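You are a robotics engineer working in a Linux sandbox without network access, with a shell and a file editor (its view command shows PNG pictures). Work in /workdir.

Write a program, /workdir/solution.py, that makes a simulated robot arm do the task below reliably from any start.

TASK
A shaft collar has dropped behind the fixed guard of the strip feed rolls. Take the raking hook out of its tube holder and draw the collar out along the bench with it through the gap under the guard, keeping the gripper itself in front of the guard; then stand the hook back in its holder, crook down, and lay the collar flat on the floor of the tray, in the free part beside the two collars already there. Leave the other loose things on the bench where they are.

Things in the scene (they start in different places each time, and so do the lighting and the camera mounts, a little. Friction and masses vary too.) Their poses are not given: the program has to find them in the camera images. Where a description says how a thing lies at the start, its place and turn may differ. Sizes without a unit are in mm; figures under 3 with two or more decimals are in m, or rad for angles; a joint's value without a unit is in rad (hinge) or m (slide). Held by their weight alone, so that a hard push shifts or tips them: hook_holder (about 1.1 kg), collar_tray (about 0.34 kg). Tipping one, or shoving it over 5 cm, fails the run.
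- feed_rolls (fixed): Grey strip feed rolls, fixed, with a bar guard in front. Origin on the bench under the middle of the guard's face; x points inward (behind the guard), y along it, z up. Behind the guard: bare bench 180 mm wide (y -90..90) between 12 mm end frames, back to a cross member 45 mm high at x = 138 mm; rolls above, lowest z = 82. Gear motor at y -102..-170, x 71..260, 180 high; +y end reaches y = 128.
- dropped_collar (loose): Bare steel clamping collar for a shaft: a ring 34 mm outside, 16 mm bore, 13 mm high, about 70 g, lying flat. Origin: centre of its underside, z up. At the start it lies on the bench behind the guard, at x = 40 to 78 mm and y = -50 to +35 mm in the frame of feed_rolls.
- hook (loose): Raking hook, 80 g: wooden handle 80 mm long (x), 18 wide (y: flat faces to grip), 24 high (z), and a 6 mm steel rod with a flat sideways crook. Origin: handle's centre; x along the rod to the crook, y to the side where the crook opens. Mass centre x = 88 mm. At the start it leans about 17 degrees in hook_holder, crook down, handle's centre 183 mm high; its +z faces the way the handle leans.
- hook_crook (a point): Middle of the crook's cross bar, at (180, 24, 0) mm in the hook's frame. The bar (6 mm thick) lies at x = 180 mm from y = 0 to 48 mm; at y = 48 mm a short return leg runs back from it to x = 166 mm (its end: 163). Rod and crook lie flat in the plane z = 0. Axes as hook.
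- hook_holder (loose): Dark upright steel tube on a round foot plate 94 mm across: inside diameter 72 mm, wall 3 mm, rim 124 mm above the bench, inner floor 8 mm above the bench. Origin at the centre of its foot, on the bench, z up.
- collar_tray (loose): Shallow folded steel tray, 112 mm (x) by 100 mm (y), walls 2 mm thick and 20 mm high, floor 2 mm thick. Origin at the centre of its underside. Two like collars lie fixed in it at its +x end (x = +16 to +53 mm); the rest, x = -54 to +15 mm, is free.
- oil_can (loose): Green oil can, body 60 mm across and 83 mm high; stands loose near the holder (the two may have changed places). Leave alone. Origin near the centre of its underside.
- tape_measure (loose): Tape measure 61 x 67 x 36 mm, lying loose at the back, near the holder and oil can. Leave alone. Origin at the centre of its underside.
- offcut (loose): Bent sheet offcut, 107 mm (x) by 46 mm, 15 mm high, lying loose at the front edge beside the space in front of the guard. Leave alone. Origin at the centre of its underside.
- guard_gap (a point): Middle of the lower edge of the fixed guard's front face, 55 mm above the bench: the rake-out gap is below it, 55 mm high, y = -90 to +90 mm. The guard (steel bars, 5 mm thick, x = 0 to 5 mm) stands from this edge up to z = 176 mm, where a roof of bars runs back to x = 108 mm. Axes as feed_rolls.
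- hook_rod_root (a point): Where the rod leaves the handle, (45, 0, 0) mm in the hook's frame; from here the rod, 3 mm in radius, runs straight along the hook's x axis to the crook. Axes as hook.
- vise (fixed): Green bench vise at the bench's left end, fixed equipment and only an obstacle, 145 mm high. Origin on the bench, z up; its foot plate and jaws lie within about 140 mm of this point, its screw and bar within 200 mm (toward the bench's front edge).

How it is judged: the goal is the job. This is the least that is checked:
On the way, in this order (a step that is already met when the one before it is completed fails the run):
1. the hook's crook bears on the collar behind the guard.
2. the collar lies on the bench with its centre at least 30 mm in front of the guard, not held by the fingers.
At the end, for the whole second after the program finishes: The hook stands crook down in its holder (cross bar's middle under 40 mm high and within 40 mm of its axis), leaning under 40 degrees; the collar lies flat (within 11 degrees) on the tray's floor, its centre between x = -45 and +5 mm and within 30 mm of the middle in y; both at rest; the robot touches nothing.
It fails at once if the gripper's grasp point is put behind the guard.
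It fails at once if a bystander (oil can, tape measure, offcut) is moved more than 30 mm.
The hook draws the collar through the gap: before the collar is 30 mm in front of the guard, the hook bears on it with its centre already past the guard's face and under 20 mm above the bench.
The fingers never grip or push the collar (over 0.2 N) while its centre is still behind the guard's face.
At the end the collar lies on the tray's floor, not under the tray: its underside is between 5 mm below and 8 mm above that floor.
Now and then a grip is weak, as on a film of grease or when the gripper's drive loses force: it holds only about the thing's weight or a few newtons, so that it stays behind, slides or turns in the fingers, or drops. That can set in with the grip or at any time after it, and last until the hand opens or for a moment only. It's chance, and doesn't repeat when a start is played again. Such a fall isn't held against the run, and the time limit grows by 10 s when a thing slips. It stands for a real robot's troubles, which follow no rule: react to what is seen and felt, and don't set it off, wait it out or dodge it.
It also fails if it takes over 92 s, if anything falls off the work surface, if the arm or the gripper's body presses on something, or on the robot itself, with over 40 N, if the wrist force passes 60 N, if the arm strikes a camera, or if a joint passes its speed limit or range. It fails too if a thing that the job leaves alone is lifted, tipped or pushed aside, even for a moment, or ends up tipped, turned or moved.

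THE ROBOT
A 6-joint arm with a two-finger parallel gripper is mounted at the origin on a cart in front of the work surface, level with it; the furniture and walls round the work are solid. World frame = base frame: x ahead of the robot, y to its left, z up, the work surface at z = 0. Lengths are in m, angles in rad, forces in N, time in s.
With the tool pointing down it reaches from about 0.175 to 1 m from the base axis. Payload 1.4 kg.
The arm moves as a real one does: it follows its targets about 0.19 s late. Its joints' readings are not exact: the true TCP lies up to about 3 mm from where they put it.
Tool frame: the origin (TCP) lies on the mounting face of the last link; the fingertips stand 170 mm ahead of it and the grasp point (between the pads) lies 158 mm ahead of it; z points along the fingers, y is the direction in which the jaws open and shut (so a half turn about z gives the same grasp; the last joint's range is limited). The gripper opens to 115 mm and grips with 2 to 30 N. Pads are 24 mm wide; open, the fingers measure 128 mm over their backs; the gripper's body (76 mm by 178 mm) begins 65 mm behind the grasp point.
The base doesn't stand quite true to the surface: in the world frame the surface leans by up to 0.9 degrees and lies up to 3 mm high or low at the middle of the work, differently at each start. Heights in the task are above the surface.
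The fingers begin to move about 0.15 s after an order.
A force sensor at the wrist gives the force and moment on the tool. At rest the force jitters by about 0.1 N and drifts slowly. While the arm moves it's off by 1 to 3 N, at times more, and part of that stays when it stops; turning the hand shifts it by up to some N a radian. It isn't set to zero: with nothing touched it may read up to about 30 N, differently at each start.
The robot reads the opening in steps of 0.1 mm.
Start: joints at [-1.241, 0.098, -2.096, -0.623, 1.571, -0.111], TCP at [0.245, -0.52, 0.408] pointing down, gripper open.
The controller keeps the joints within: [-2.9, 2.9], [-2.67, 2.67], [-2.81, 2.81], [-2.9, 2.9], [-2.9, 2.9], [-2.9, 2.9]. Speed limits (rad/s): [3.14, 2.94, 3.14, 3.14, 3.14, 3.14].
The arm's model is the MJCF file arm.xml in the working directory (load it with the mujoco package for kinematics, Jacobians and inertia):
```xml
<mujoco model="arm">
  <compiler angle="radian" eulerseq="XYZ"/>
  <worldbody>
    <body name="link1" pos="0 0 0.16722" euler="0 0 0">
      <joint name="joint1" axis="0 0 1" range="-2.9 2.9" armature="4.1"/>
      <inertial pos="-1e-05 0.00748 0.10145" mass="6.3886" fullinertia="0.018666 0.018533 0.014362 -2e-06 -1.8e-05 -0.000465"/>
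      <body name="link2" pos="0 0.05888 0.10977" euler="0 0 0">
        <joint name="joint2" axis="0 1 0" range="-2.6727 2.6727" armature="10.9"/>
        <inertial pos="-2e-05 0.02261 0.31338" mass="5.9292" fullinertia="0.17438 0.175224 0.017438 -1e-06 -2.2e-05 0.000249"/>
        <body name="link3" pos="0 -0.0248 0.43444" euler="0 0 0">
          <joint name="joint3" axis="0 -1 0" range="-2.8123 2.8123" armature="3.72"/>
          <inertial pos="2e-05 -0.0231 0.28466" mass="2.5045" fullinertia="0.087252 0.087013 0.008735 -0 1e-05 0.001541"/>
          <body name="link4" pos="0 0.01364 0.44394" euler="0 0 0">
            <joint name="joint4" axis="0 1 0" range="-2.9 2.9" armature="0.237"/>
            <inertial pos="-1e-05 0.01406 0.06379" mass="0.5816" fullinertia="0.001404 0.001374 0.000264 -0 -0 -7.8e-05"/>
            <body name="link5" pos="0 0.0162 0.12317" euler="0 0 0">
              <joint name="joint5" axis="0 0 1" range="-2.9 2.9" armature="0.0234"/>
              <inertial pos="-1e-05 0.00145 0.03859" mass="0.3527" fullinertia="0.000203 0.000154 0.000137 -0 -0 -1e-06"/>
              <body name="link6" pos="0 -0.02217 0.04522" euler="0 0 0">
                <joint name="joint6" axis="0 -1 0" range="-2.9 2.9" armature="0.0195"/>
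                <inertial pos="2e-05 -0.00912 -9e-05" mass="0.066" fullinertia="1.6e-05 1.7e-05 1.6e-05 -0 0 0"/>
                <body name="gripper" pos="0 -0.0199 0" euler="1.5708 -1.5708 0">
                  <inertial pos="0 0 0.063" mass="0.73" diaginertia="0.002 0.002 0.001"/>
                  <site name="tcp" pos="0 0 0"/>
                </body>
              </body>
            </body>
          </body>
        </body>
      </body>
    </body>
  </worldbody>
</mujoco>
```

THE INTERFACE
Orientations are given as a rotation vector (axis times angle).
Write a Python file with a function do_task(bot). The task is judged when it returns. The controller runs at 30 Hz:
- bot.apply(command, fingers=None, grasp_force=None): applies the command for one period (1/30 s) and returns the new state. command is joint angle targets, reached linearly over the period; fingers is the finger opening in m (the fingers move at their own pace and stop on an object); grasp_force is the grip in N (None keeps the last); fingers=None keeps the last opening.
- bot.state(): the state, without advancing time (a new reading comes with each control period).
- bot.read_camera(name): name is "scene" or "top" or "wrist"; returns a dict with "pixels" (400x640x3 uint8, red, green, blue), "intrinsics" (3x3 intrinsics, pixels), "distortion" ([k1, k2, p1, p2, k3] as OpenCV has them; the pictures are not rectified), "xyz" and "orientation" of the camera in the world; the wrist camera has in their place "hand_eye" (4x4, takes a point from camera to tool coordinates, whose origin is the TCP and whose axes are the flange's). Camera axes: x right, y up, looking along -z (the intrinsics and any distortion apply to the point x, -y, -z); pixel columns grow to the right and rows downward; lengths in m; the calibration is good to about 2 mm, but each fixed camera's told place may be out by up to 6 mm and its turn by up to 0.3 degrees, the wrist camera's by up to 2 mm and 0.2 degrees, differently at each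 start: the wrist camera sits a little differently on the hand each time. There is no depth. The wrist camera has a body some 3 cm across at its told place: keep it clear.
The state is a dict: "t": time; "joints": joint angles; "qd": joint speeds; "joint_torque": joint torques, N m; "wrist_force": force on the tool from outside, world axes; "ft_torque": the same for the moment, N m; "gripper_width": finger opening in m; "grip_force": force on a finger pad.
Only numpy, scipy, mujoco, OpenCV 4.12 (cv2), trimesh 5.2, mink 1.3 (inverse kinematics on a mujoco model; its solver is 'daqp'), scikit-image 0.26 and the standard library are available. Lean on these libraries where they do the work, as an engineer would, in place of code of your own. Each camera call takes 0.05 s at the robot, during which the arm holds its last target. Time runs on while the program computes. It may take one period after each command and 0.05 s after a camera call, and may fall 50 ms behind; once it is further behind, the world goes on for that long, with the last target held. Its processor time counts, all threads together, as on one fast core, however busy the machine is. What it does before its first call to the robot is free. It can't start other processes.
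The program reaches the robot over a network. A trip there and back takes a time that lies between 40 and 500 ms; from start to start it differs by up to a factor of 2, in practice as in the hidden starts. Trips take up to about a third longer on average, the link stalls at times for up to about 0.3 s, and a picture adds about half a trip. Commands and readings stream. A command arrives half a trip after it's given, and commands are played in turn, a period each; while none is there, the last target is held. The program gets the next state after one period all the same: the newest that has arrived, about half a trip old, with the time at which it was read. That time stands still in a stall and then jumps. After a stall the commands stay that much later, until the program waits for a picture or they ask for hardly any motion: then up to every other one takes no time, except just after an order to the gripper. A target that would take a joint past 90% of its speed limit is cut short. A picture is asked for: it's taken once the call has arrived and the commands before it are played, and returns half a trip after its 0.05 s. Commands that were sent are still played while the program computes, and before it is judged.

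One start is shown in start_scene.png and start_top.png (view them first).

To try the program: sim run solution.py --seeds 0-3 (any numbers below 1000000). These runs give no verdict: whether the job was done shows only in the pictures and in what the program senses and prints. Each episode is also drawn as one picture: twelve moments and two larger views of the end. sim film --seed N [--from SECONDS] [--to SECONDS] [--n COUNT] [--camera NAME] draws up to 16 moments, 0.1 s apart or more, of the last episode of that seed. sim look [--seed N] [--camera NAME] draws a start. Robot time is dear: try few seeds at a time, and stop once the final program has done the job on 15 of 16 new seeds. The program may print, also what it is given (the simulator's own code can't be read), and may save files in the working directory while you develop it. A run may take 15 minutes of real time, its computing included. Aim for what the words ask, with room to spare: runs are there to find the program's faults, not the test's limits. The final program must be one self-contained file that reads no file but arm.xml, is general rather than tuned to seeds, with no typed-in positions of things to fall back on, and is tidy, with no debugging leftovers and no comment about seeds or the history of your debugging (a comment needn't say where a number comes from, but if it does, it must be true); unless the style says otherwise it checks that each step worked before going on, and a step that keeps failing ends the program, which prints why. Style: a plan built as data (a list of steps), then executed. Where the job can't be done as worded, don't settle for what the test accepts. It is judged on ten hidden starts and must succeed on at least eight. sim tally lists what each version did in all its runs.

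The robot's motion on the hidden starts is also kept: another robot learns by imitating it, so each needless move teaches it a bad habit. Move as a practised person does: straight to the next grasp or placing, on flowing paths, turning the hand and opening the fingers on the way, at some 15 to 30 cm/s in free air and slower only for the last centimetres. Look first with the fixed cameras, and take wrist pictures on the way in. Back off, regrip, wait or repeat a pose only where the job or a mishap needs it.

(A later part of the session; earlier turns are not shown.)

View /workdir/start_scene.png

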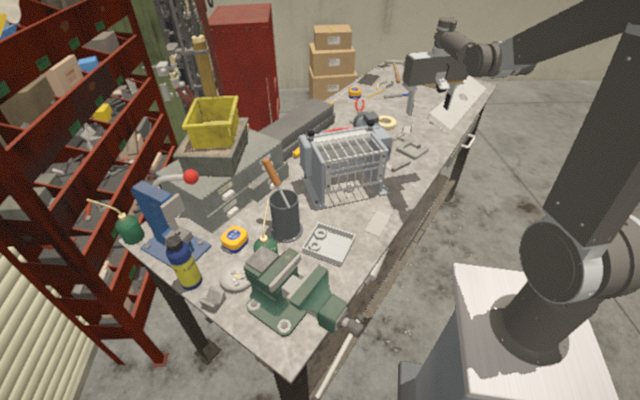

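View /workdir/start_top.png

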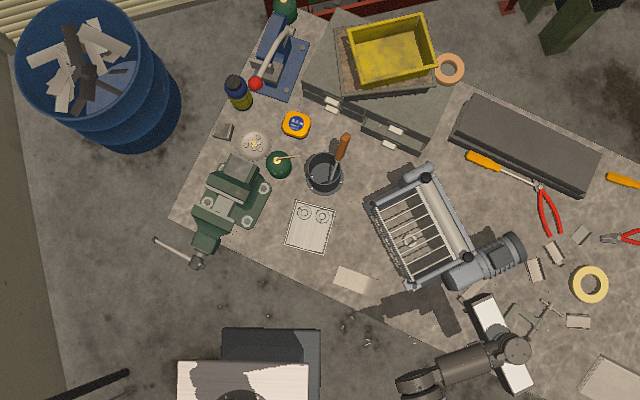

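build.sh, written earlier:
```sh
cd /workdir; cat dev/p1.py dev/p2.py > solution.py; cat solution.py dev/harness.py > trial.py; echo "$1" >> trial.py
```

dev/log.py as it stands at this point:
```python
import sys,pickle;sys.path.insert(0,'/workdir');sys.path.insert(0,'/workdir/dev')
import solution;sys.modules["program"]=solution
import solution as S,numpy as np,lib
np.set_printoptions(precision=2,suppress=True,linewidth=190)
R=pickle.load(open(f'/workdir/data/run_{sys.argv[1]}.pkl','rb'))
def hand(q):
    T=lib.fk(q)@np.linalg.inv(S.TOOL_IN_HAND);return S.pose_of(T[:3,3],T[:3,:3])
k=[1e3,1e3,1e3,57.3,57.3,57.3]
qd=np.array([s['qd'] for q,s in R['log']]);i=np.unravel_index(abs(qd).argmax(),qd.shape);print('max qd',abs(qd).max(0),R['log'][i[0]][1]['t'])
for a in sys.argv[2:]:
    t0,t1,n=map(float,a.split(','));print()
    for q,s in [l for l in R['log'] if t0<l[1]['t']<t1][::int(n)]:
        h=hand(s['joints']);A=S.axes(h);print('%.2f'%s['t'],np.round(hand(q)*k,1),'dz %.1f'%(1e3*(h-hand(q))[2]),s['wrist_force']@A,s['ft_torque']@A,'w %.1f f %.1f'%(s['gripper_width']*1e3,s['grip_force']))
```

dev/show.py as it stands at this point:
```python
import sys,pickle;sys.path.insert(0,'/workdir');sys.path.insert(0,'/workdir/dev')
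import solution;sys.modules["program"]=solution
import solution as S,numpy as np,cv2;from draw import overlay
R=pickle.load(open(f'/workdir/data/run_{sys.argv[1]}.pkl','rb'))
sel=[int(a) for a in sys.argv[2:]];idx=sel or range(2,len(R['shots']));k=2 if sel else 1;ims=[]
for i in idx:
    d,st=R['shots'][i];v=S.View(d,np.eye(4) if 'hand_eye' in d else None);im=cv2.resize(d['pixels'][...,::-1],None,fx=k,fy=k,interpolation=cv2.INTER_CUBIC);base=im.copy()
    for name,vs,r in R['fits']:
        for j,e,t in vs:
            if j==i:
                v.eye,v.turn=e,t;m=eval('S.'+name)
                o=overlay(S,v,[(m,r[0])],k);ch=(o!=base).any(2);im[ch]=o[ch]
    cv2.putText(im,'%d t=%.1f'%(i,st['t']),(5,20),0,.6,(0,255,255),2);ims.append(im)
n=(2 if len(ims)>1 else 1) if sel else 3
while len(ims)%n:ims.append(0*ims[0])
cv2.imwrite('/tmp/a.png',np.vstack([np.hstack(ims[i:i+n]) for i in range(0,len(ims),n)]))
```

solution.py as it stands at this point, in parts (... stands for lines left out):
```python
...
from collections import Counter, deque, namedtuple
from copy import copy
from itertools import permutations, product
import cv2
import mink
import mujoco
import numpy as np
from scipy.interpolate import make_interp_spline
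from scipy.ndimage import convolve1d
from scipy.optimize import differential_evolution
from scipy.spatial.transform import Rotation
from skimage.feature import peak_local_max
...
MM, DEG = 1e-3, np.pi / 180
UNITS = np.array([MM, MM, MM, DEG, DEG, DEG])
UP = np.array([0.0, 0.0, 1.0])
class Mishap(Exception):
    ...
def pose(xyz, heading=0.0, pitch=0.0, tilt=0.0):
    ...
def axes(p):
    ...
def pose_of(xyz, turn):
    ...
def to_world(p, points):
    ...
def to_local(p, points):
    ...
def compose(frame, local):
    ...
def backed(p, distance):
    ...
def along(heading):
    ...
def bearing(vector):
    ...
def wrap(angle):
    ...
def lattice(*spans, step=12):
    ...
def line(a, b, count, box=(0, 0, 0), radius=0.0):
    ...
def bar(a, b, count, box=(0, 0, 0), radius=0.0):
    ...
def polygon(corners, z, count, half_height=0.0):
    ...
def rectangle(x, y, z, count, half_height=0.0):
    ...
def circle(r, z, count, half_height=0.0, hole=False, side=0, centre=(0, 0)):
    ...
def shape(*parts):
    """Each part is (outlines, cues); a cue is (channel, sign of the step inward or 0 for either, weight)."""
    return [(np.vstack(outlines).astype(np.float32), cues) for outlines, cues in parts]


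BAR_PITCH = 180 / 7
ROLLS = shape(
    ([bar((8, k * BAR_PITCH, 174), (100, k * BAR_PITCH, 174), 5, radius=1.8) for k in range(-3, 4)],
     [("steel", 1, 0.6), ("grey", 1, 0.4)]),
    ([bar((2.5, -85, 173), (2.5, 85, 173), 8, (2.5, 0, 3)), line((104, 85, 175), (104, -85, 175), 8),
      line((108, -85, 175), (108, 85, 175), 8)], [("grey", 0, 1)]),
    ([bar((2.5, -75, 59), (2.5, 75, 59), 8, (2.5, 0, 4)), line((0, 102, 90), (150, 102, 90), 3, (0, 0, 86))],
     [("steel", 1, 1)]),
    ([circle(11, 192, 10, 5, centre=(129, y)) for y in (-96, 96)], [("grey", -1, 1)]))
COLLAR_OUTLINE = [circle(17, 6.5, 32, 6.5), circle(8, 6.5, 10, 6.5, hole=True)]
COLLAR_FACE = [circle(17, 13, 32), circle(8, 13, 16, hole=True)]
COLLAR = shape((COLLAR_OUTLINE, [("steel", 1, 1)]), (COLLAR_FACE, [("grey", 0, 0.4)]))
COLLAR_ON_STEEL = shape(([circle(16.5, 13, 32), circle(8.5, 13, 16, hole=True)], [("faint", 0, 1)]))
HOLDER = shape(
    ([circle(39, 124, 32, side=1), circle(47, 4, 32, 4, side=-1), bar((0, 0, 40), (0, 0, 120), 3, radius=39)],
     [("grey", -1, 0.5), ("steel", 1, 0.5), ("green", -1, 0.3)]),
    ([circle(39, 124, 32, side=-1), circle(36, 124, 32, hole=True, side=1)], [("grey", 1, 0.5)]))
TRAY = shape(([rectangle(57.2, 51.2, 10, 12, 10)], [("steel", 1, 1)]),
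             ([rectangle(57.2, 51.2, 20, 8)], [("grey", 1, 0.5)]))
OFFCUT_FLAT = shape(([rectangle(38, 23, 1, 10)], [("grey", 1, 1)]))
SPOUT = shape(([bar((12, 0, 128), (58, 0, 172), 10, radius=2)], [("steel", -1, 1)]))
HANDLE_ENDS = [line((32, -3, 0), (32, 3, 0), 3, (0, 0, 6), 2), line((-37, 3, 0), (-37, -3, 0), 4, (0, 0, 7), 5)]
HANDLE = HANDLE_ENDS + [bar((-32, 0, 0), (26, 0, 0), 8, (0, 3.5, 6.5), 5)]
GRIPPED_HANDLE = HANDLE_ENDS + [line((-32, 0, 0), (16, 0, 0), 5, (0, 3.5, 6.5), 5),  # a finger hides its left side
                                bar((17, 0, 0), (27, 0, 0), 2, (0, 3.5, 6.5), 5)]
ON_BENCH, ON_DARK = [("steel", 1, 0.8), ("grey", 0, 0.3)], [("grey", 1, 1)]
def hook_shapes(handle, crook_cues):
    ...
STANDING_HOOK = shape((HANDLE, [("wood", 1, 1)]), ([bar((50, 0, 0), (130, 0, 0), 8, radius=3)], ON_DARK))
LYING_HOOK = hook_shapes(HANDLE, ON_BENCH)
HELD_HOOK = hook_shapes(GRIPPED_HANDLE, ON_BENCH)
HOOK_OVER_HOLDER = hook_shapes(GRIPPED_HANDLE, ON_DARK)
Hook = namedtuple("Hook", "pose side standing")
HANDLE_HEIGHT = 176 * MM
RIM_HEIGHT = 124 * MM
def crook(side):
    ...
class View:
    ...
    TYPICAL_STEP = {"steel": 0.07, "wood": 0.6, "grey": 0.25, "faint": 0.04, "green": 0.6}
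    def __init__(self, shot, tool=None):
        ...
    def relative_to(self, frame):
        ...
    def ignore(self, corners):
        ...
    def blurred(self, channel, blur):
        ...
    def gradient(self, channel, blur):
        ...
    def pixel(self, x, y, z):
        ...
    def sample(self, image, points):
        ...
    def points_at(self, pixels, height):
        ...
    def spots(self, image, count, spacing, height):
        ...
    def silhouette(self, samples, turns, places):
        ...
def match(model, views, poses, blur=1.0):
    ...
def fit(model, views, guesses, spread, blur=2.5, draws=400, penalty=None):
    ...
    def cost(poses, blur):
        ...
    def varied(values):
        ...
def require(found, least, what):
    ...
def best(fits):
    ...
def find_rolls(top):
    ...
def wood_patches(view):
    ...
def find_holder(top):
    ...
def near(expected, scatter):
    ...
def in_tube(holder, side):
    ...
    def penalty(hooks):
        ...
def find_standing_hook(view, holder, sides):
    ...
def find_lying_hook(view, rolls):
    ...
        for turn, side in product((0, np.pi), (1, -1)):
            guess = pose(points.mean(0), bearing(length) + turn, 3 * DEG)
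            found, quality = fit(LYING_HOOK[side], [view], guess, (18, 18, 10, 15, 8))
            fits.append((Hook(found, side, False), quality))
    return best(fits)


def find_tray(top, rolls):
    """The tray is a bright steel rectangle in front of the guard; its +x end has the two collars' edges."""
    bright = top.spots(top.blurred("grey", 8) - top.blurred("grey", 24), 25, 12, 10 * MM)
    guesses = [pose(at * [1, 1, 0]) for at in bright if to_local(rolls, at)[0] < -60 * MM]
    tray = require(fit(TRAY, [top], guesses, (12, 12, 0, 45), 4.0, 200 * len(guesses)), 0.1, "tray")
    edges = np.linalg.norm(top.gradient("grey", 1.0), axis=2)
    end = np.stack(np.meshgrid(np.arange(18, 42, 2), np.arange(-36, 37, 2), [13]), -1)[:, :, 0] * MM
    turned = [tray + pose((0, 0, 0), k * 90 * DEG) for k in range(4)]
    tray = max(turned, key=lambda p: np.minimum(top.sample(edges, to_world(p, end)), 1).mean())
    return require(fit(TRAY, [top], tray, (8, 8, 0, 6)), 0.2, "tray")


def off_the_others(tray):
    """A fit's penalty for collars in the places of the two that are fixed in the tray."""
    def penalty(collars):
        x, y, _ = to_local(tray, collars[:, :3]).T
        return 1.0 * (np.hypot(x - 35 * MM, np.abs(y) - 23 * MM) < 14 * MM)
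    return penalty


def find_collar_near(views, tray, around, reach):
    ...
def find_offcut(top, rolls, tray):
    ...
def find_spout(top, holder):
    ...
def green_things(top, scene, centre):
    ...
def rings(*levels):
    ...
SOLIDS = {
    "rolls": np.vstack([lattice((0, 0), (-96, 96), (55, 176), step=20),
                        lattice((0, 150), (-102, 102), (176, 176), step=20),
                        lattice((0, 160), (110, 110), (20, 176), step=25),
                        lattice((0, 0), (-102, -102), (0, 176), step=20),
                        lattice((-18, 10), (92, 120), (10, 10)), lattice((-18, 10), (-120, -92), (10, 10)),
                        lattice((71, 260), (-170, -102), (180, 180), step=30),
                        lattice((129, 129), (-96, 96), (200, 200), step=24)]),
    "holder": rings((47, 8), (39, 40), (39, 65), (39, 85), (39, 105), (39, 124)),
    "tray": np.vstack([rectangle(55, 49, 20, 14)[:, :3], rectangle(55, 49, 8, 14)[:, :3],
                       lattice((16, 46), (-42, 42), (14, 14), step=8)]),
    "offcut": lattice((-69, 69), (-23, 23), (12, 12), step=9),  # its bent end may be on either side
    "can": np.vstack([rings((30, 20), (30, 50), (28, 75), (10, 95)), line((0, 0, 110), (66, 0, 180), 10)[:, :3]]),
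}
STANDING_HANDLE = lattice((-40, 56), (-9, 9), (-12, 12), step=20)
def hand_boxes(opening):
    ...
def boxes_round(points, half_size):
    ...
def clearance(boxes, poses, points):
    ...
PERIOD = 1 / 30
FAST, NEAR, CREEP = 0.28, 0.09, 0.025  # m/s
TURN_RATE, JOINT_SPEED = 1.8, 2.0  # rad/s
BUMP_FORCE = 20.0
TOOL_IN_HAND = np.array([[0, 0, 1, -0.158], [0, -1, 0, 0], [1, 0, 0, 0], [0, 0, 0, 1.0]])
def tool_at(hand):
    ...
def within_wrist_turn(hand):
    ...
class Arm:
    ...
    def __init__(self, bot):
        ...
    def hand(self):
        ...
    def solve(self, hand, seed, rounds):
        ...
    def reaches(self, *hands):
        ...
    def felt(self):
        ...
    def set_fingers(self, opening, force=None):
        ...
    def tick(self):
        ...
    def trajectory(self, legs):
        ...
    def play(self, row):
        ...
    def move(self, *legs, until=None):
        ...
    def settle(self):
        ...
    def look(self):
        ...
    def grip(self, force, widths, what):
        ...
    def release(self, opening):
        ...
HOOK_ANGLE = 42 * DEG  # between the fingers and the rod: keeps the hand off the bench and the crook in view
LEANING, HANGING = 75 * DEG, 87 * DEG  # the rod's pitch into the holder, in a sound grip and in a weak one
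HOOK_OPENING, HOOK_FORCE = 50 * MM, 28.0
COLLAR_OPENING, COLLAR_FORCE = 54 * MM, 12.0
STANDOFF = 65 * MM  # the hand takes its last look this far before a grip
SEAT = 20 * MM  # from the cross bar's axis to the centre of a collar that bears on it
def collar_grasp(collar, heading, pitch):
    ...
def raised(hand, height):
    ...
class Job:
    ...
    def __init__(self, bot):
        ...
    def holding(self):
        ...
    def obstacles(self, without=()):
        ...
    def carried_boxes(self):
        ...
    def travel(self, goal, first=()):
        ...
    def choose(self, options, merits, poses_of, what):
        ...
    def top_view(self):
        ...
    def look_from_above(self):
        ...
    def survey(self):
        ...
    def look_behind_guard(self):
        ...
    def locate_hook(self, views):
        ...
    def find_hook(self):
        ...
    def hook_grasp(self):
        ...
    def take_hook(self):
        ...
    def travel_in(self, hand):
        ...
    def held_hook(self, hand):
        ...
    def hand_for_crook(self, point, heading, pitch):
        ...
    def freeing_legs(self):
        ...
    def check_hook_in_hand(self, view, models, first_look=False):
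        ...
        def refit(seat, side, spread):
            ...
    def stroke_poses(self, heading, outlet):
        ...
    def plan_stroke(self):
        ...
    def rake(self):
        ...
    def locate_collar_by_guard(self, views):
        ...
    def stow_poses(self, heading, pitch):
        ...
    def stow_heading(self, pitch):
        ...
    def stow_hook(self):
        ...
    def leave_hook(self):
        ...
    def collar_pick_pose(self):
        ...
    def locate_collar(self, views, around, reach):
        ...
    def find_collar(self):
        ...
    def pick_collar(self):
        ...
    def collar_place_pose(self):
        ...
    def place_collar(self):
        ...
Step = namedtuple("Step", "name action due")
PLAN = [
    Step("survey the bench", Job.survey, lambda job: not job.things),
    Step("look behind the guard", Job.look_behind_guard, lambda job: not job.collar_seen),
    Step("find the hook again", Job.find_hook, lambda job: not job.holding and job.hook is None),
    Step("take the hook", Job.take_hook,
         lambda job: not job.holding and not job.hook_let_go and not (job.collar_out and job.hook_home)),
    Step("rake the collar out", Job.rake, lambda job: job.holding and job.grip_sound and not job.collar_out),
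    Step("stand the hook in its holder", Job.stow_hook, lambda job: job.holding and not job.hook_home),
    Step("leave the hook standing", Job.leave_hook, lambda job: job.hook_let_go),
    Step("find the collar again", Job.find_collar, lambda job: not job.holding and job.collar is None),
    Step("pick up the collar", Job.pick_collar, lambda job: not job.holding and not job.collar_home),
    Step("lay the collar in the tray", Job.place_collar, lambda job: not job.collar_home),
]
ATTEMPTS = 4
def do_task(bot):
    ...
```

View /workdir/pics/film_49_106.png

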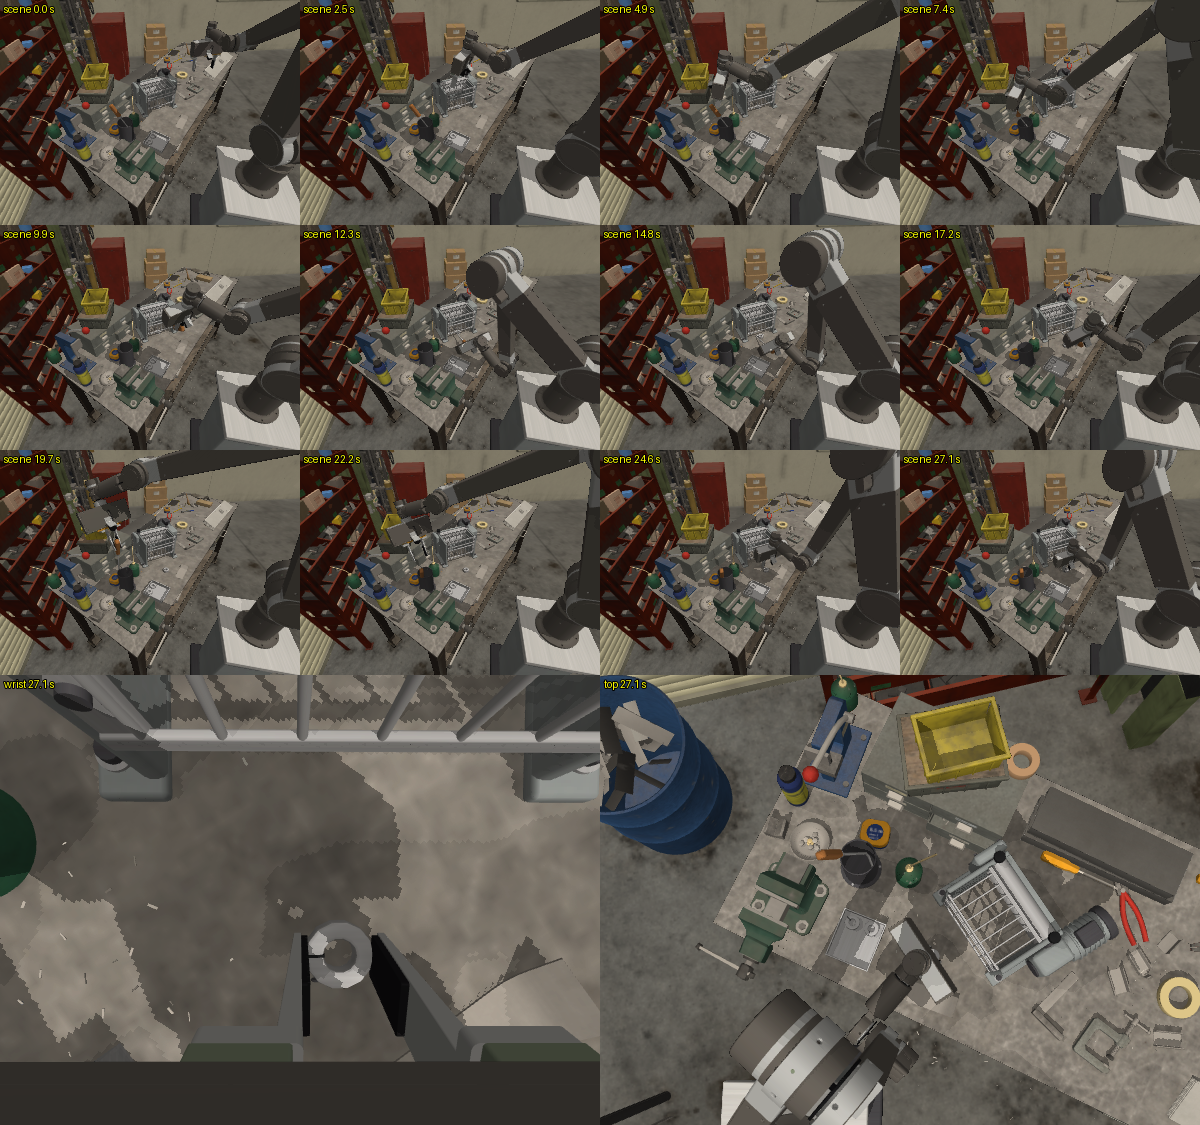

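```bash
cd /workdir && ls dev; cat > dev/cap2.py <<'EOF'
import pickle
def do_task(bot):
    d = {n: bot.read_camera(n) for n in ('top', 'scene')}
    k = '%d_%d' % (d['top']['xyz'][0] * 1e4, -d['top']['xyz'][1] * 1e4)
    d['state'] = bot.state()
    pickle.dump(d, open('data/start_%s.pkl' % k, 'wb')); print('ID', k)
EOF
cp dev/cap2.py cap2.py; sim run cap2.py --seeds 106,8-22 2>&1 | grep -E "^seed.*ran|ID" | paste - - | awk '{print $2,$NF}' | tee data/ids.txt | tr '\n' ' '
```

```text
audit.py
build.sh
core0.py
draw.py
e.py
harness.py
lib.py
log.py
p1.py
p2.py
show.py
106: 3388_2312 8: 3686_1868 9: 3744_1921 10: 3896_2071 11: 3547_1895 12: 3523_1923 13: 3984_2150 14: 3520_1913 15: 3618_2270 16: 3629_1910 17: 3781_2039 18: 3385_2106 19: 3548_2153 20: 3792_1749 21: 4043_1959 22: 3970_1964
```

```bash
cd /workdir && cat dev/draw.py; cat > dev/surv.py <<'EOF'
import sys,pickle,glob,time;sys.path.insert(0,'/workdir');sys.path.insert(0,'/workdir/dev')
import solution as S;sys.modules["program"]=S
from solution import *;from draw import overlay
ims=[]
sets=[(l.split()[0],pickle.load(open('data/start_%s.pkl'%l.split()[1],'rb'))) for l in open('data/ids.txt')]
if len(sys.argv)>1:sets=sets[int(sys.argv[1]):int(sys.argv[2])]
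for n,d in sets:
    class B:
        state=staticmethod(lambda:d['state']);read_camera=staticmethod(lambda k:d[k])
    J=Job(B);t=time.process_time()
    try:J.survey()
    except Mishap as e:print(n,e);ims.append(cv2.resize(d['top']['pixels'][95:325,200:480,::-1],None,fx=1.5,fy=1.5));continue
    t=time.process_time()-t;v=View(d['top']);T=J.things
    items=[(ROLLS,T['rolls']),(HOLDER,T['holder']),(TRAY,T['tray']),(STANDING_HOOK,J.hook.pose)]+[(m,T[k]) for k,m in(('offcut',OFFCUT_FLAT),('can',SPOUT)) if k in T]
    print(n,' '.join('%.2f'%match(m,[v],p)[0] for m,p in items),'tray',np.round(to_local(T['rolls'],T['tray'][:3])[:2]*1e3),'%.0f'%(wrap(T['tray'][3]-T['rolls'][3])/DEG),np.round(T['tray'][:2],3),'%.2fs'%t)
    im=overlay(S,v,items,2)[190:650,400:960];im=cv2.resize(im,None,fx=.75,fy=.75,interpolation=cv2.INTER_AREA);cv2.putText(im,n,(5,20),0,.6,(0,255,255),2);ims.append(im)
while len(ims)%4:ims.append(0*ims[0])
cv2.imwrite('/tmp/a.png',np.vstack([np.hstack(ims[i:i+4]) for i in range(0,len(ims),4)]))
EOF
python dev/surv.py
```

```text
import numpy as np,cv2
def overlay(S,view,items,k=3,crop=None):
    im=cv2.resize(view.shot['pixels'][...,::-1],None,fx=k,fy=k,interpolation=cv2.INTER_CUBIC)
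    for model,p in items:
        if p is None: continue
        for j,(samples,c) in enumerate(model):
            (u,v),n=view.silhouette(samples,S.axes(p[None]),p[None,:3])
            for a,b,nx,ny in zip(u[0],v[0],n[0][0],n[1][0]):
                c0=np.array([(a+.5)*k-.5,(b+.5)*k-.5]);t=np.array([-ny,nx])*k*.8
                cv2.line(im,tuple(((c0-t)*8).astype(int).tolist()),tuple(((c0+t)*8).astype(int).tolist()),[(0,0,255),(0,255,0),(255,0,255),(255,255,0)][j],1,cv2.LINE_AA,3)
    if crop: im=im[crop[0]*k:crop[1]*k,crop[2]*k:crop[3]*k]
    return im
106: 0.48 0.21 0.28 0.72 0.42 0.72 tray [-595.  -49.] 53 [0.095 0.1  ] 0.79s
Traceback (most recent call last):
  File "/workdir/dev/surv.py", line 16, in <module>
    im=overlay(S,v,items,2)[190:650,400:960];im=cv2.resize(im,None,fx=.75,fy=.75,interpolation=cv2.INTER_AREA);cv2.putText(im,n,(5,20),0,.6,(0,255,255),2);ims.append(im)
       ~~~~~~~^^^^^^^^^^^^^
  File "/workdir/dev/draw.py", line 3, in overlay
    im=cv2.resize(view.shot['pixels'][...,::-1],None,fx=k,fy=k,interpolation=cv2.INTER_CUBIC)
                  ^^^^^^^^^
AttributeError: 'View' object has no attribute 'shot'. Did you mean: 'spots'?
```

```bash
cd /workdir && sed -i "s/v=View(d\['top'\]);/v=View(d['top']);v.shot=d['top'];/" dev/surv.py && python dev/surv.py
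```

View /tmp/a.png

```text
106: 0.48 0.21 0.28 0.72 0.42 0.72 tray [-595.  -49.] 53 [0.095 0.1  ] 0.69s
8: 0.53 0.19 0.71 0.69 0.48 0.71 tray [-142.  128.] 12 [ 0.47  -0.163] 0.45s
9: 0.50 0.22 0.60 0.68 0.45 0.76 tray [-132.  146.] 44 [ 0.527 -0.202] 0.59s
10: 0.52 0.18 0.64 0.69 0.57 0.60 tray [-198.  101.] 46 [ 0.48  -0.144] 0.57s
11: 0.46 0.23 0.62 0.73 0.47 0.81 tray [-185.  137.] 41 [ 0.457 -0.115] 0.67s
12: 0.48 0.22 0.61 0.71 0.58 0.48 tray [-148.  126.] 25 [ 0.499 -0.145] 0.78s
13: 0.47 0.19 0.60 0.71 0.61 0.59 tray [-197.  117.] 54 [ 0.509 -0.161] 0.73s
14: 0.52 0.20 0.63 0.72 0.46 0.40 tray [-151.  162.] 41 [ 0.468 -0.117] 0.69s
15: 0.41 0.19 0.62 0.70 0.54 0.82 tray [-142.  117.] 59 [ 0.519 -0.189] 0.48s
16: 0.46 0.22 0.59 0.72 0.50 0.69 tray [-192.  113.] 25 [ 0.479 -0.156] 0.76s
17: 0.47 0.20 0.58 0.65 0.47 0.73 tray [-195.   99.] 61 [ 0.466 -0.161] 0.74s
18: 0.46 0.20 0.63 0.66 0.54 0.39 tray [-147.   96.] 65 [ 0.487 -0.179] 0.80s
19: 0.48 0.19 0.58 0.73 0.59 0.52 tray [-196.   45.] 59 [ 0.455 -0.186] 0.80s
20: 0.49 0.15 0.28 0.69 0.43 0.81 tray [-96. 151.] -34 [ 0.516 -0.184] 0.58s
21: 0.43 0.18 0.52 0.64 0.47 0.83 tray [-213.   76.] 36 [ 0.478 -0.137] 0.50s
22: 0.52 0.20 0.66 0.69 0.50 0.57 tray [-172.  134.] 44 [ 0.464 -0.142] 0.47s
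```

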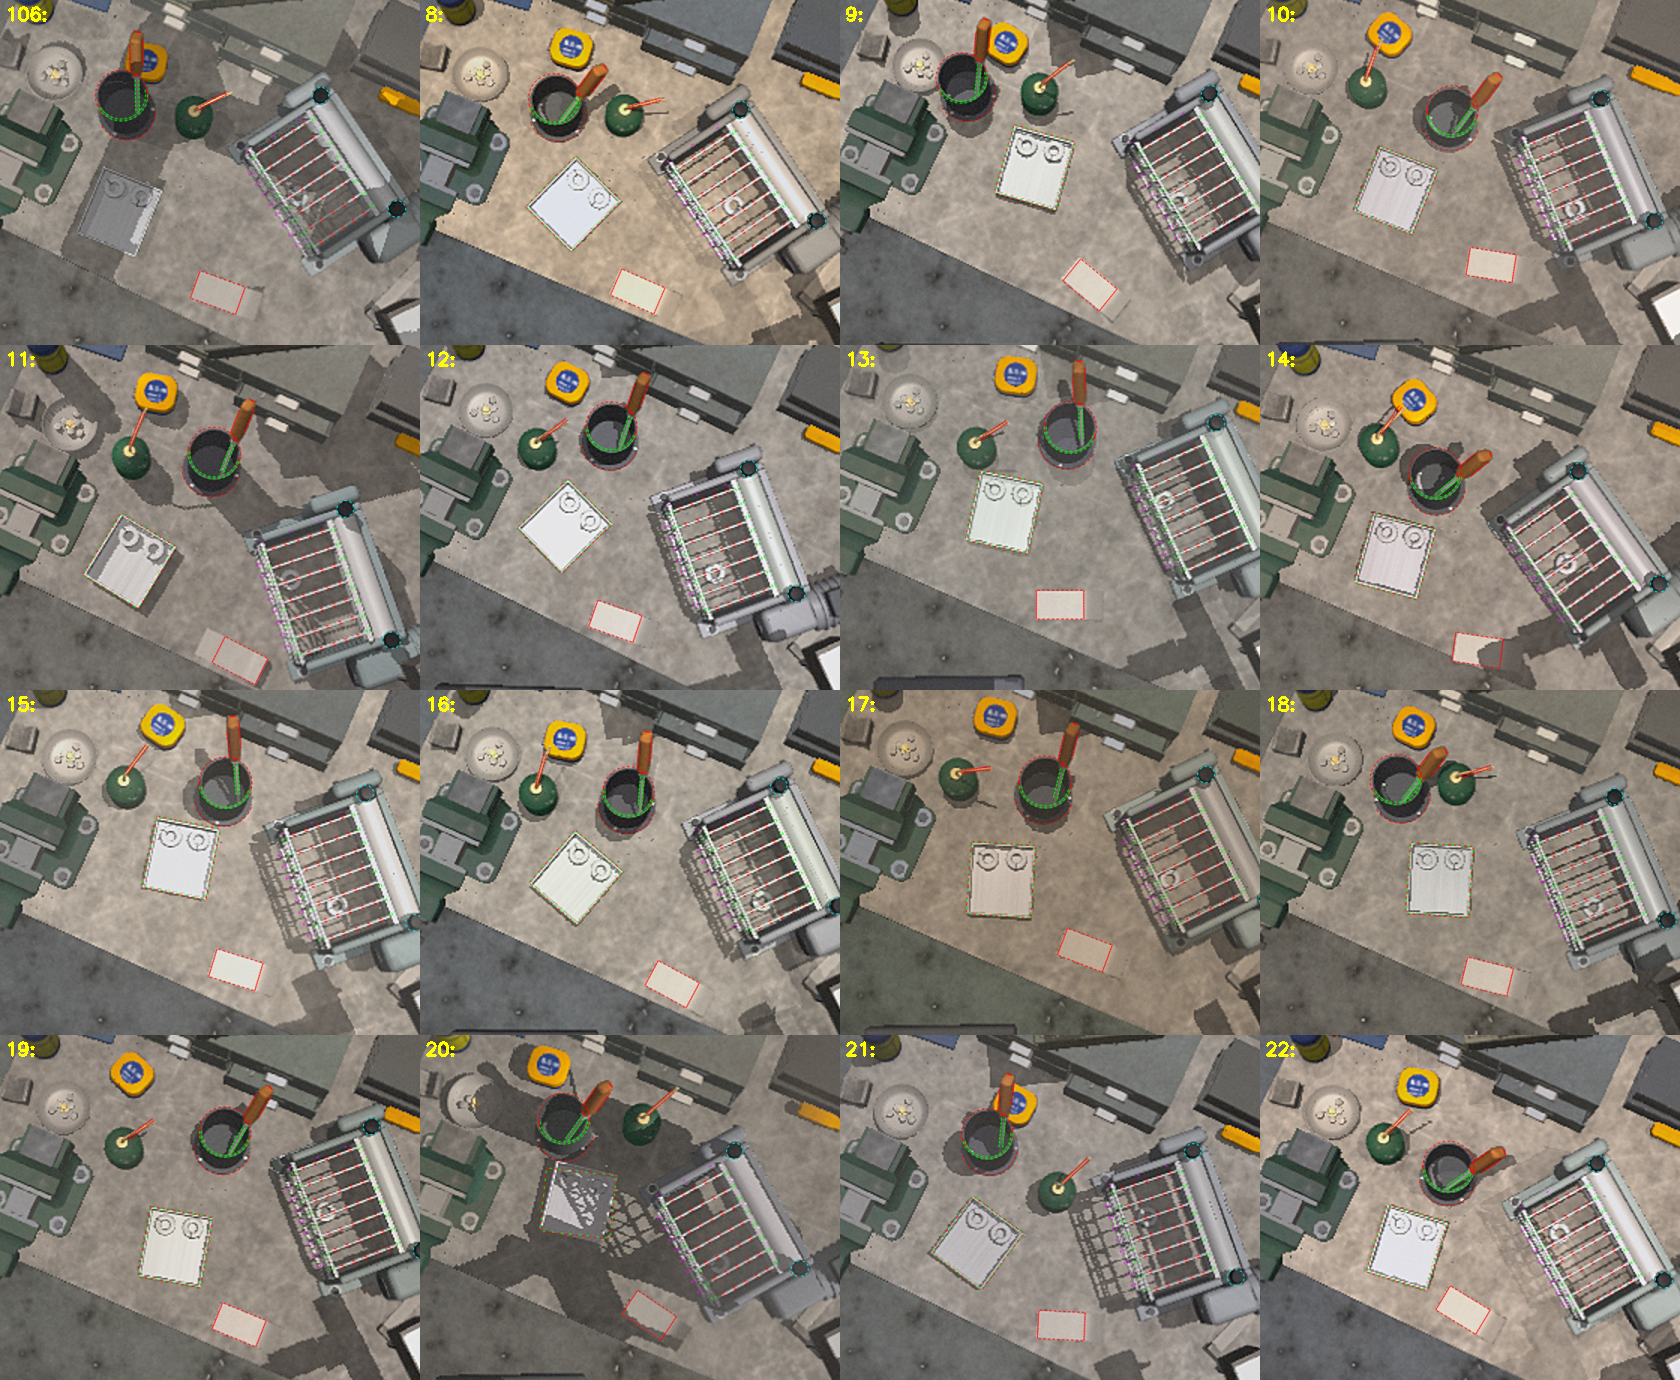

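```bash
cd /workdir && cat > /tmp/z.py <<'EOF'
import sys,pickle;sys.path.insert(0,'/workdir')
from solution import *
rows=[]
for k,c in (('3388_2312',(.45,-.12)),('3792_1749',(.516,-.184)),('4043_1959',(.478,-.137))):
    d=pickle.load(open('data/start_%s.pkl'%k,'rb'));row=[]
    g=np.stack(np.meshgrid(c[0]+np.linspace(.11,-.11,330),c[1]+np.linspace(.11,-.11,330),[.012],indexing='ij'),-1)[:,:,0]
    for n in('top','scene'):
        v=View(d[n]);row.append(np.clip(v.sample(d[n]['pixels'][...,::-1].copy(),g)*1.4,0,255))
        s=v.sample(v.channels['steel'],g);row.append(np.repeat(np.clip(128+(s-np.median(s))*700,0,255)[...,None],3,2))
    rows.append(np.hstack(row))
cv2.imwrite('/tmp/a.png',np.vstack(rows).astype('u1'))
EOF
python /tmp/z.py
```

View /tmp/a.png

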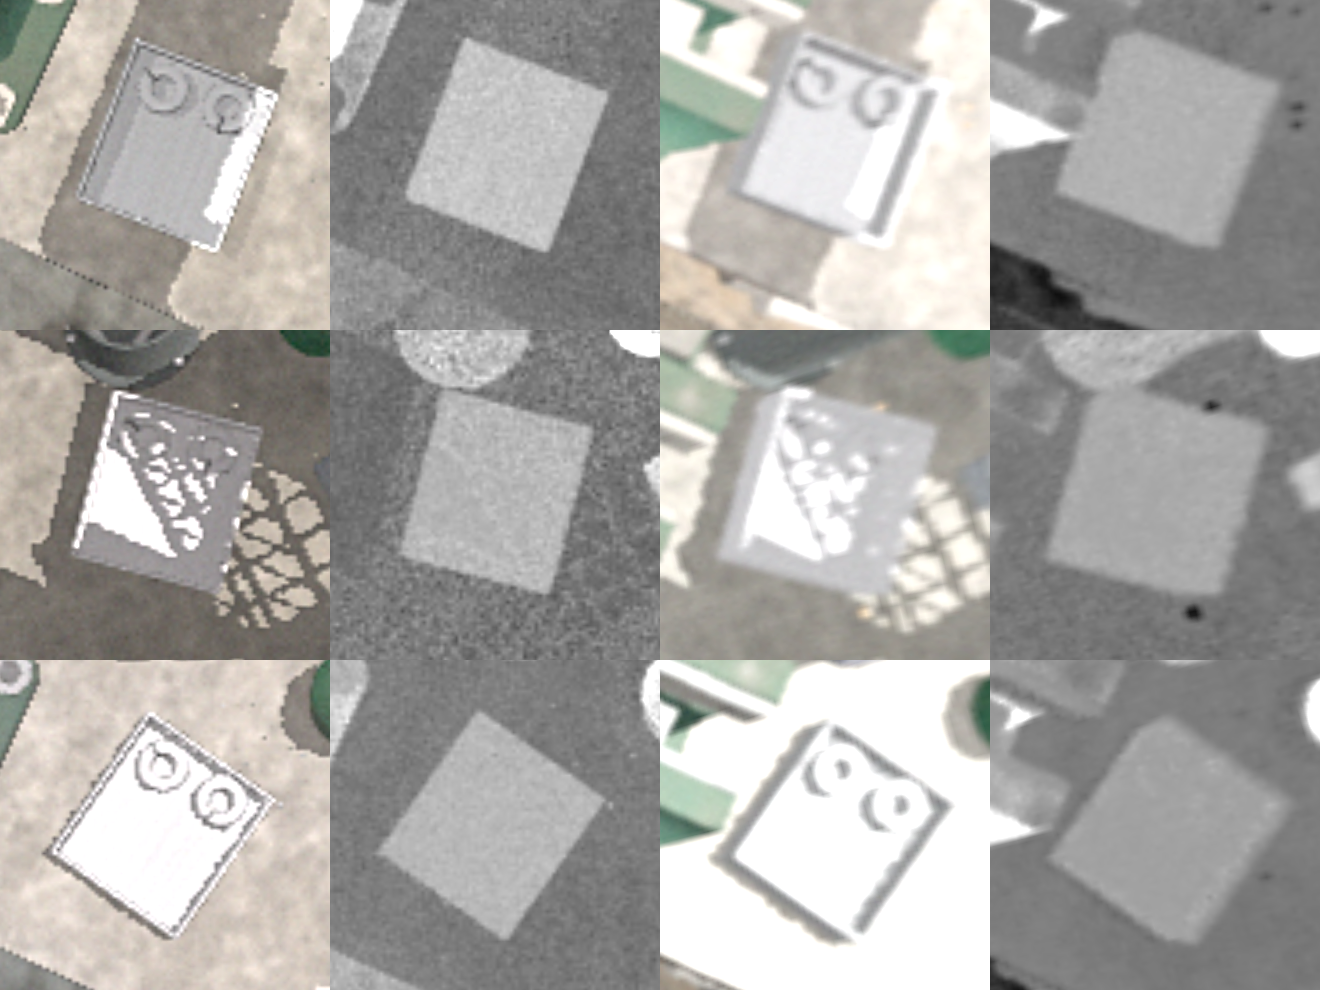

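```bash
cd /workdir && cat > /tmp/t.py <<'EOF'
import sys,pickle,glob,time;sys.path.insert(0,'/workdir')
import solution as S;sys.modules["program"]=S
from solution import *
sets=[(l.split()[0],pickle.load(open('data/start_%s.pkl'%l.split()[1],'rb'))) for l in open('data/ids.txt')]
for f in sorted(glob.glob('data/run_*.pkl')):
    R=pickle.load(open(f,'rb'));sets.append((f[9:13],{'top':R['shots'][0][0],'scene':R['shots'][1][0]}))
RINGS=shape(([circle(r,15,n,hole=h,centre=(35,y)) for y in(-23,23) for r,n,h in((16.5,20,False),(8.5,10,True))],[("grey",0,1)]))
for n,d in sets:
    top,sc=View(d['top']),View(d['scene']);rolls=find_rolls(top);t=time.process_time()
    sp=top.spots(top.blurred("steel",10)-top.blurred("steel",30),60,10,.01)
    L=to_local(rolls,sp);g=[pose(a*[1,1,0]) for a in sp[(L[:,0]<-.06)&(np.linalg.norm(L,axis=1)<.35)]]
    tr,q=fit(TRAY,[top],g,(16,16,0,45),4.0,250*len(g))
    fs=[fit(TRAY,[top],tr+pose((0,0,0),k*90*DEG),(8,8,0,6),1.5,100) for k in(0,1)]
    tr=best(fs)[0];t=time.process_time()-t
    if np.cos(tr[3])<0:tr[3]+=np.pi
    edges=np.linalg.norm(top.gradient("grey",1.0),axis=2);end=np.stack(np.meshgrid(np.arange(18,42,2),np.arange(-36,37,2),[13]),-1)[:,:,0]*MM
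    two=[tr,tr+pose((0,0,0),np.pi)]
    print(n,len(g),'%.2f'%q,np.round([f[1] for f in fs],2),np.round(to_local(rolls,tr[:3])[:2]*1e3),'%.0f'%(wrap(tr[3])/DEG),'%.2fs'%t,
      'edge',np.round([np.minimum(top.sample(edges,to_world(p,end)),1).mean() for p in two],2),
      'ring',np.round([match(RINGS,[top],p+np.pad(lattice((-3,3),(-3,3),(0,0),step=1.5),((0,0),(0,3))),.6).max() for p in two],2),
      'sc',np.round([match(RINGS,[sc],p+np.pad(lattice((-12,12),(-12,12),(0,0),step=2),((0,0),(0,3))),.6).max() for p in two],2))
EOF
python /tmp/t.py
```

```text
106: 6 0.64 [0.64 0.31] [-201.  131.] -21 0.17s edge [0.5  0.17] ring [0.35 0.14] sc [0.39 0.21]
8: 5 0.70 [0.71 0.45] [-142.  128.] -46 0.18s edge [0.45 0.01] ring [0.37 0.14] sc [0.47 0.2 ]
9: 6 0.61 [0.61 0.39] [-132.  146.] -15 0.19s edge [0.74 0.03] ring [0.46 0.13] sc [0.5  0.18]
10: 6 0.64 [0.64 0.35] [-198.  101.] -23 0.16s edge [0.53 0.05] ring [0.37 0.13] sc [0.43 0.19]
11: 5 0.62 [0.62 0.31] [-184.  137.] -31 0.18s edge [0.87 0.19] ring [0.58 0.14] sc [0.44 0.21]
12: 4 0.61 [0.61 0.35] [-148.  126.] -44 0.17s edge [0.55 0.01] ring [0.41 0.11] sc [0.53 0.23]
13: 6 0.60 [0.6  0.35] [-197.  117.] -13 0.17s edge [0.56 0.03] ring [0.39 0.11] sc [0.49 0.19]
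14: 5 0.63 [0.63 0.32] [-151.  162.] -16 0.18s edge [0.61 0.06] ring [0.41 0.18] sc [0.46 0.18]
15: 4 0.62 [0.62 0.45] [-142.  117.] -12 0.18s edge [0.58 0.01] ring [0.4  0.09] sc [0.51 0.24]
16: 7 0.59 [0.59 0.38] [-192.  113.] -41 0.19s edge [0.65 0.03] ring [0.43 0.13] sc [0.53 0.24]
17: 7 0.58 [0.58 0.26] [-195.   99.] -5 0.19s edge [0.68 0.04] ring [0.42 0.13] sc [0.44 0.22]
18: 6 0.63 [0.63 0.33] [-147.   96.] -4 0.18s edge [0.5  0.05] ring [0.39 0.16] sc [0.42 0.18]
19: 6 0.58 [0.58 0.29] [-196.   45.] -11 0.19s edge [0.56 0.04] ring [0.4  0.15] sc [0.46 0.19]
20: 4 0.62 [0.62 0.33] [-95. 152.] -14 0.18s edge [0.65 0.67] ring [0.31 0.16] sc [0.32 0.34]
21: 6 0.52 [0.52 0.31] [-213.   76.] -35 0.19s edge [0.68 0.04] ring [0.44 0.11] sc [0.56 0.24]
22: 6 0.66 [0.66 0.44] [-172.  134.] -16 0.18s edge [0.45 0.01] ring [0.36 0.13] sc [0.47 0.2 ]
3625 7 0.61 [0.61 0.41] [-223.   99.] -17 0.18s edge [0.51 0.02] ring [0.4  0.13] sc [0.55 0.2 ]
3654 6 0.51 [0.51 0.31] [-150.  164.] -6 0.19s edge [0.54 0.03] ring [0.4  0.13] sc [0.47 0.21]
3679 7 0.48 [0.48 0.26] [-165.  128.] -33 0.19s edge [0.8  0.11] ring [0.52 0.22] sc [0.35 0.16]
3768 7 0.52 [0.53 0.29] [-177.   91.] -45 0.19s edge [0.59 0.06] ring [0.44 0.13] sc [0.55 0.22]
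3855 4 0.57 [0.57 0.4 ] [-151.  131.] -24 0.14s edge [0.63 0.02] ring [0.42 0.12] sc [0.47 0.21]
3861 6 0.59 [0.59 0.3 ] [-188.  105.] -19 0.16s edge [0.67 0.04] ring [0.41 0.14] sc [0.39 0.16]
4003 7 0.59 [0.59 0.36] [-150.   89.] -24 0.11s edge [0.56 0.03] ring [0.4  0.13] sc [0.49 0.23]
4033 6 0.59 [0.59 0.31] [-160.  158.] -3 0.12s edge [0.61 0.04] ring [0.41 0.13] sc [0.45 0.2 ]
```

```bash
cd /workdir && python - <<'EOF'
exec(open('dev/e.py').read())
between(P1, "def find_tray(", "def off_the_others", '''def find_tray(top, rolls):
    """The tray is a steel rectangle in front of the guard; its +x end has the two collars."""
    steel = top.spots(top.blurred("steel", 10) - top.blurred("steel", 30), 60, 10, 10 * MM)
    local = to_local(rolls, steel)
    guesses = [pose(at * [1, 1, 0]) for at in steel[(local[:, 0] < -60 * MM) & (np.linalg.norm(local, axis=1) < 0.4)]]
    if not guesses:
        raise Mishap("cannot see anything of steel in front of the guard")
    rough = fit(TRAY, [top], guesses, (16, 16, 0, 45), 4.0, 250 * len(guesses))[0]
    fits = [fit(TRAY, [top], rough + pose((0, 0, 0), turn * DEG), (8, 8, 0, 6), 1.5, 100) for turn in (0, 90)]
    tray = require(best(fits), 0.3, "tray")
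    shifts = np.array([pose(at) for at in lattice((-3, 3), (-3, 3), (0, 0), step=1.5)])
    return max(tray, tray + pose((0, 0, 0), np.pi), key=lambda p: match(TRAY_COLLARS, [top], p + shifts, 0.6).max())


''')
rep(P1, "OFFCUT_FLAT =", '''TRAY_COLLARS = shape(([circle(16.5, 15, 20, centre=(35, y)) for y in (-23, 23)]
                      + [circle(8.5, 15, 10, hole=True, centre=(35, y)) for y in (-23, 23)], [("grey", 0, 1)]))
OFFCUT_FLAT =''')
EOF
sh dev/build.sh "" && python dev/surv.py && sim run trial.py --seeds 20,106 2>&1 | cut -c1-170
```

```text
106: 0.48 0.21 0.64 0.72 0.42 0.72 tray [-201.  131.] 35 [ 0.463 -0.128] 0.49s
8: 0.53 0.19 0.71 0.69 0.48 0.71 tray [-142.  128.] 12 [ 0.47  -0.163] 0.48s
9: 0.50 0.22 0.61 0.68 0.45 0.76 tray [-132.  146.] 44 [ 0.527 -0.203] 0.51s
10: 0.52 0.18 0.64 0.69 0.57 0.60 tray [-198.  101.] 46 [ 0.48  -0.145] 0.60s
11: 0.46 0.23 0.62 0.73 0.47 0.81 tray [-184.  137.] 40 [ 0.458 -0.115] 0.54s
12: 0.48 0.22 0.61 0.71 0.58 0.48 tray [-148.  126.] 25 [ 0.499 -0.145] 0.49s
13: 0.47 0.19 0.60 0.71 0.61 0.59 tray [-197.  117.] 54 [ 0.509 -0.161] 0.46s
14: 0.52 0.20 0.63 0.72 0.46 0.40 tray [-151.  162.] 41 [ 0.468 -0.117] 0.46s
15: 0.41 0.19 0.62 0.70 0.54 0.82 tray [-142.  117.] 59 [ 0.519 -0.189] 0.42s
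16: 0.46 0.22 0.59 0.72 0.50 0.69 tray [-192.  113.] 25 [ 0.479 -0.156] 0.46s
17: 0.47 0.20 0.58 0.65 0.47 0.73 tray [-195.   99.] 61 [ 0.466 -0.161] 0.44s
18: 0.46 0.20 0.63 0.66 0.54 0.39 tray [-147.   96.] 65 [ 0.487 -0.179] 0.47s
19: 0.48 0.19 0.58 0.73 0.59 0.52 tray [-196.   45.] 59 [ 0.456 -0.186] 0.47s
20: 0.49 0.15 0.62 0.69 0.43 0.81 tray [-95. 152.] 48 [ 0.517 -0.185] 0.70s
21: 0.43 0.18 0.52 0.64 0.47 0.83 tray [-213.   76.] 35 [ 0.477 -0.137] 0.68s
22: 0.52 0.20 0.66 0.69 0.50 0.57 tray [-172.  133.] 44 [ 0.464 -0.142] 0.74s
seed 20: ran (39.18 s, 1.41 s of it while the program computed)
  peaks (forces smoothed over 0.04 s; joint_speed as a share of its limit): {'wrist_N': 5.61, 'joint_speed': 0.6}
  printed:
      0.0 s  survey the bench
    ID 3792_1749
      0.0 s  look behind the guard
          fit ROLLS          [ 426.2 -334.9    0.6  -62.5    0.     0. ] 0.39 128ms
          fit COLLAR         [ 414.7 -405.     0.6    0.     0.     0. ] 0.47 40ms
      2.5 s  take the hook
          choose grip the hook [ 650. -207.  182.  122.  107.    4.] room [32. 83.] 
          fit HOLDER         [ 635.9 -156.5    0.6    0.     0.     0. ] 0.14 68ms
          fit STANDING_HOOK  [ 648.3 -202.2  182.5  124.8   66.4    2.9] 0.70 100ms
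          choose grip the hook [ 649. -203.  185.  125.  108.    3.] room [36. 84.] 
      6.6 s  rake the collar out
          choose rake [ 355. -158.   78.  -77.   58.    0.] room [53. 10. 10. 14. 22.] [-70.  40.   0.]
          fit HELD_HOOK[-1]  [ 3.9  1.1 -0.4 -0.5  1.5 -0.5] 0.51 128ms
          in hand [  5.4   1.1   4.3  -0.7 -40.5  -0.1] w 17.9 True
          choose rake [ 353. -155.   79.  -77.   57.    1.] room [48. 12. 11. 15. 22.] [-70.  40.   0.]
          touch True dz to end 6.1
          fit HELD_HOOK[-1]  [ 0.3  0.  -0.2 -0.  -0.8 -0.2] 0.53 148ms
          in hand [  5.8   1.2   4.4  -0.8 -41.4  -0.2] w 17.9 True
          fit COLLAR         [ 425.2 -260.4    0.6    0.     0.     0. ] 0.45 44ms
     16.8 s  stand the hook in its holder
          choose stand the hook in its holder [ 626. -104.  347.  -54.  116.    1.] room [151.  98.  77.] 
          fit HOOK_OVER_HOLDER[-1] [-0.3  0.1  0.2 -0.1 -0.1 -0.3] 0.52 156ms
          in hand [  5.5   1.2   4.4  -1.  -41.5  -0.4] w 17.9 True
          fit HOLDER         [ 635.3 -155.4    0.6    0.     0.     0. ] 0.10 72ms
     21.6 s  leave the hook standing
          choose grip the collar [ 424. -259.   18.  -47.   78.    0.] room [ 9. 23.] 
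          fit STANDING_HOOK  [ 614.5 -106.4  182.3 -105.1   71.8    2.7] 0.27 116ms
          fit STANDING_HOOK  [ 621.3 -101.6  170.8  -66.1   61.9    5. ] 0.74 100ms
     23.7 s  pick up the collar
          choose grip the collar [ 424. -259.   18.  -47.   78.    0.] room [ 9. 23.] 
          fit COLLAR         [ 425.1 -261.7    0.6    0.     0.     0. ] 0.57 28ms
          collar in tray frame [ -69.2 -101.1    0. ]
     25.6 s  lay the collar in the tray
          choose lay the collar down [ 496. -176.   20.  -15.   78.    0.] room [13. 22.] 
             failed: it slipped out of the fingers
     26.1 s  find the collar again
          fit COLLAR         [ 425.7 -261.6    0.6    0.     0.     0. ] 0.57 80ms
          fit COLLAR         [ 385.3 -200.6    0.6    0.     0.     0. ] 0.27 68ms
          collar in tray frame [ -68.6 -100.9    0. ]
     27.4 s  pick up the collar
          choose grip the collar [ 424. -260.   18.  -47.   78.    0.] room [ 9. 22.] 
          fit COLLAR         [ 426.1 -261.8    0.6    0.     0.     0. ] 0.56 44ms
          collar in tray frame [ -68.1 -100.9    0. ]
     30.8 s  lay the collar in the tray
          choose lay the collar down [ 496. -176.   20.  -15.   78.    0.] room [13. 22.] 
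          fit TRAY           [ 518.8 -180.1    1.   -14.7    0.     0. ] 0.46 76ms
          touch False dz to end 1.5
          fit COLLAR         [ 504.6 -164.9    1.     0.     0.     0. ] 0.14 56ms
          collar in tray frame [-20.   -0.7   2. ]
     35.2 s  done
seed 106: ran (34.24 s, 1.43 s of it while the program computed)
  peaks (forces smoothed over 0.04 s; joint_speed as a share of its limit): {'wrist_N': 5.18, 'joint_speed': 0.63}
  printed:
      0.0 s  survey the bench
    ID 3388_2312
      0.0 s  look behind the guard
          fit ROLLS          [ 467.  -367.3   -3.4  -56.2    0.     0. ] 0.34 140ms
          fit COLLAR         [ 494.5 -410.2   -3.4    0.     0.     0. ] 0.50 40ms
      2.6 s  take the hook
          choose grip the hook [ 678. -158.  171. -183.  106.   -0.] room [29. 75.] 
          fit HOLDER         [ 630.5 -133.7   -3.4    0.     0.     0. ] 0.16 68ms
          fit STANDING_HOOK  [ 676.4 -156.9  175.7  171.6   64.3    2.6] 0.63 136ms
          choose grip the hook [ 678. -157.  178. -182.  106.   -1.] room [37. 76.] 
      7.2 s  rake the collar out
          choose rake [ 376. -186.   74.  -54.   58.   -7.] room [27. 21. 25. 32. 36.] [-85.  10.   0.]
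          fit HELD_HOOK[-1]  [ 0.   0.9  0.7 -0.8  1.8  0. ] 0.48 152ms
          in hand [  1.7   0.8   2.6   4.4 -40.4   6.2] w 19.8 True
          choose rake [ 375. -187.   73.  -54.   56.   -7.] room [27. 19. 23. 30. 36.] [-85.  10.   0.]
          touch True dz to end 4.3
          fit HELD_HOOK[-1]  [ 0.1  0.2  0.6  0.1  0.  -0.7] 0.48 132ms
          in hand [  1.4   1.    3.1   4.1 -40.3   5.6] w 19.4 True
          fit COLLAR         [ 430.1 -295.8   -3.4    0.     0.     0. ] 0.47 44ms
     16.6 s  stand the hook in its holder
          choose stand the hook in its holder [618. -81. 338. -45. 115.  -1.] room [153. 105.  73.] 
          fit HOOK_OVER_HOLDER[-1] [-0.3  0.2  0.5 -0.  -0.  -0.8] 0.45 136ms
          in hand [  0.8   1.1   3.3   3.5 -40.3   5. ] w 19.4 True
          fit HOLDER         [ 628.2 -131.9   -3.4    0.     0.     0. ] 0.15 56ms
     21.4 s  leave the hook standing
          choose grip the collar [ 429. -294.   14.  -56.   78.    0.] room [16. 42.] 
          fit STANDING_HOOK  [615.1 -83.6 177.  -84.9  65.1  -5. ] 0.16 116ms
          fit STANDING_HOOK  [621.3 -84.4 174.5 -70.1  64.7   5. ] 0.74 108ms
     23.7 s  pick up the collar
          choose grip the collar [ 429. -294.   14.  -56.   78.    0.] room [16. 42.] 
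          fit COLLAR         [ 429.7 -296.3   -3.4    0.     0.     0. ] 0.54 52ms
          collar in tray frame [  28.2 -170.3    0. ]
     25.6 s  lay the collar in the tray
          choose lay the collar down [ 444. -119.   16.  -21.   78.    0.] room [16. 30.] 
          fit TRAY           [ 464.5 -125.5   -0.4  -20.7    0.     0. ] 0.47 67ms
          touch False dz to end 3.5
          fit COLLAR         [ 434.2 -106.1   -0.4    0.     0.     0. ] 0.05 40ms
          collar in tray frame [-20.    0.7   2. ]
     30.1 s  done
seed 20 drawn, picture: /workdir/pics/film_67_20.png
seed 106 drawn, picture: /workdir/pics/film_67_106.png
2 run
```

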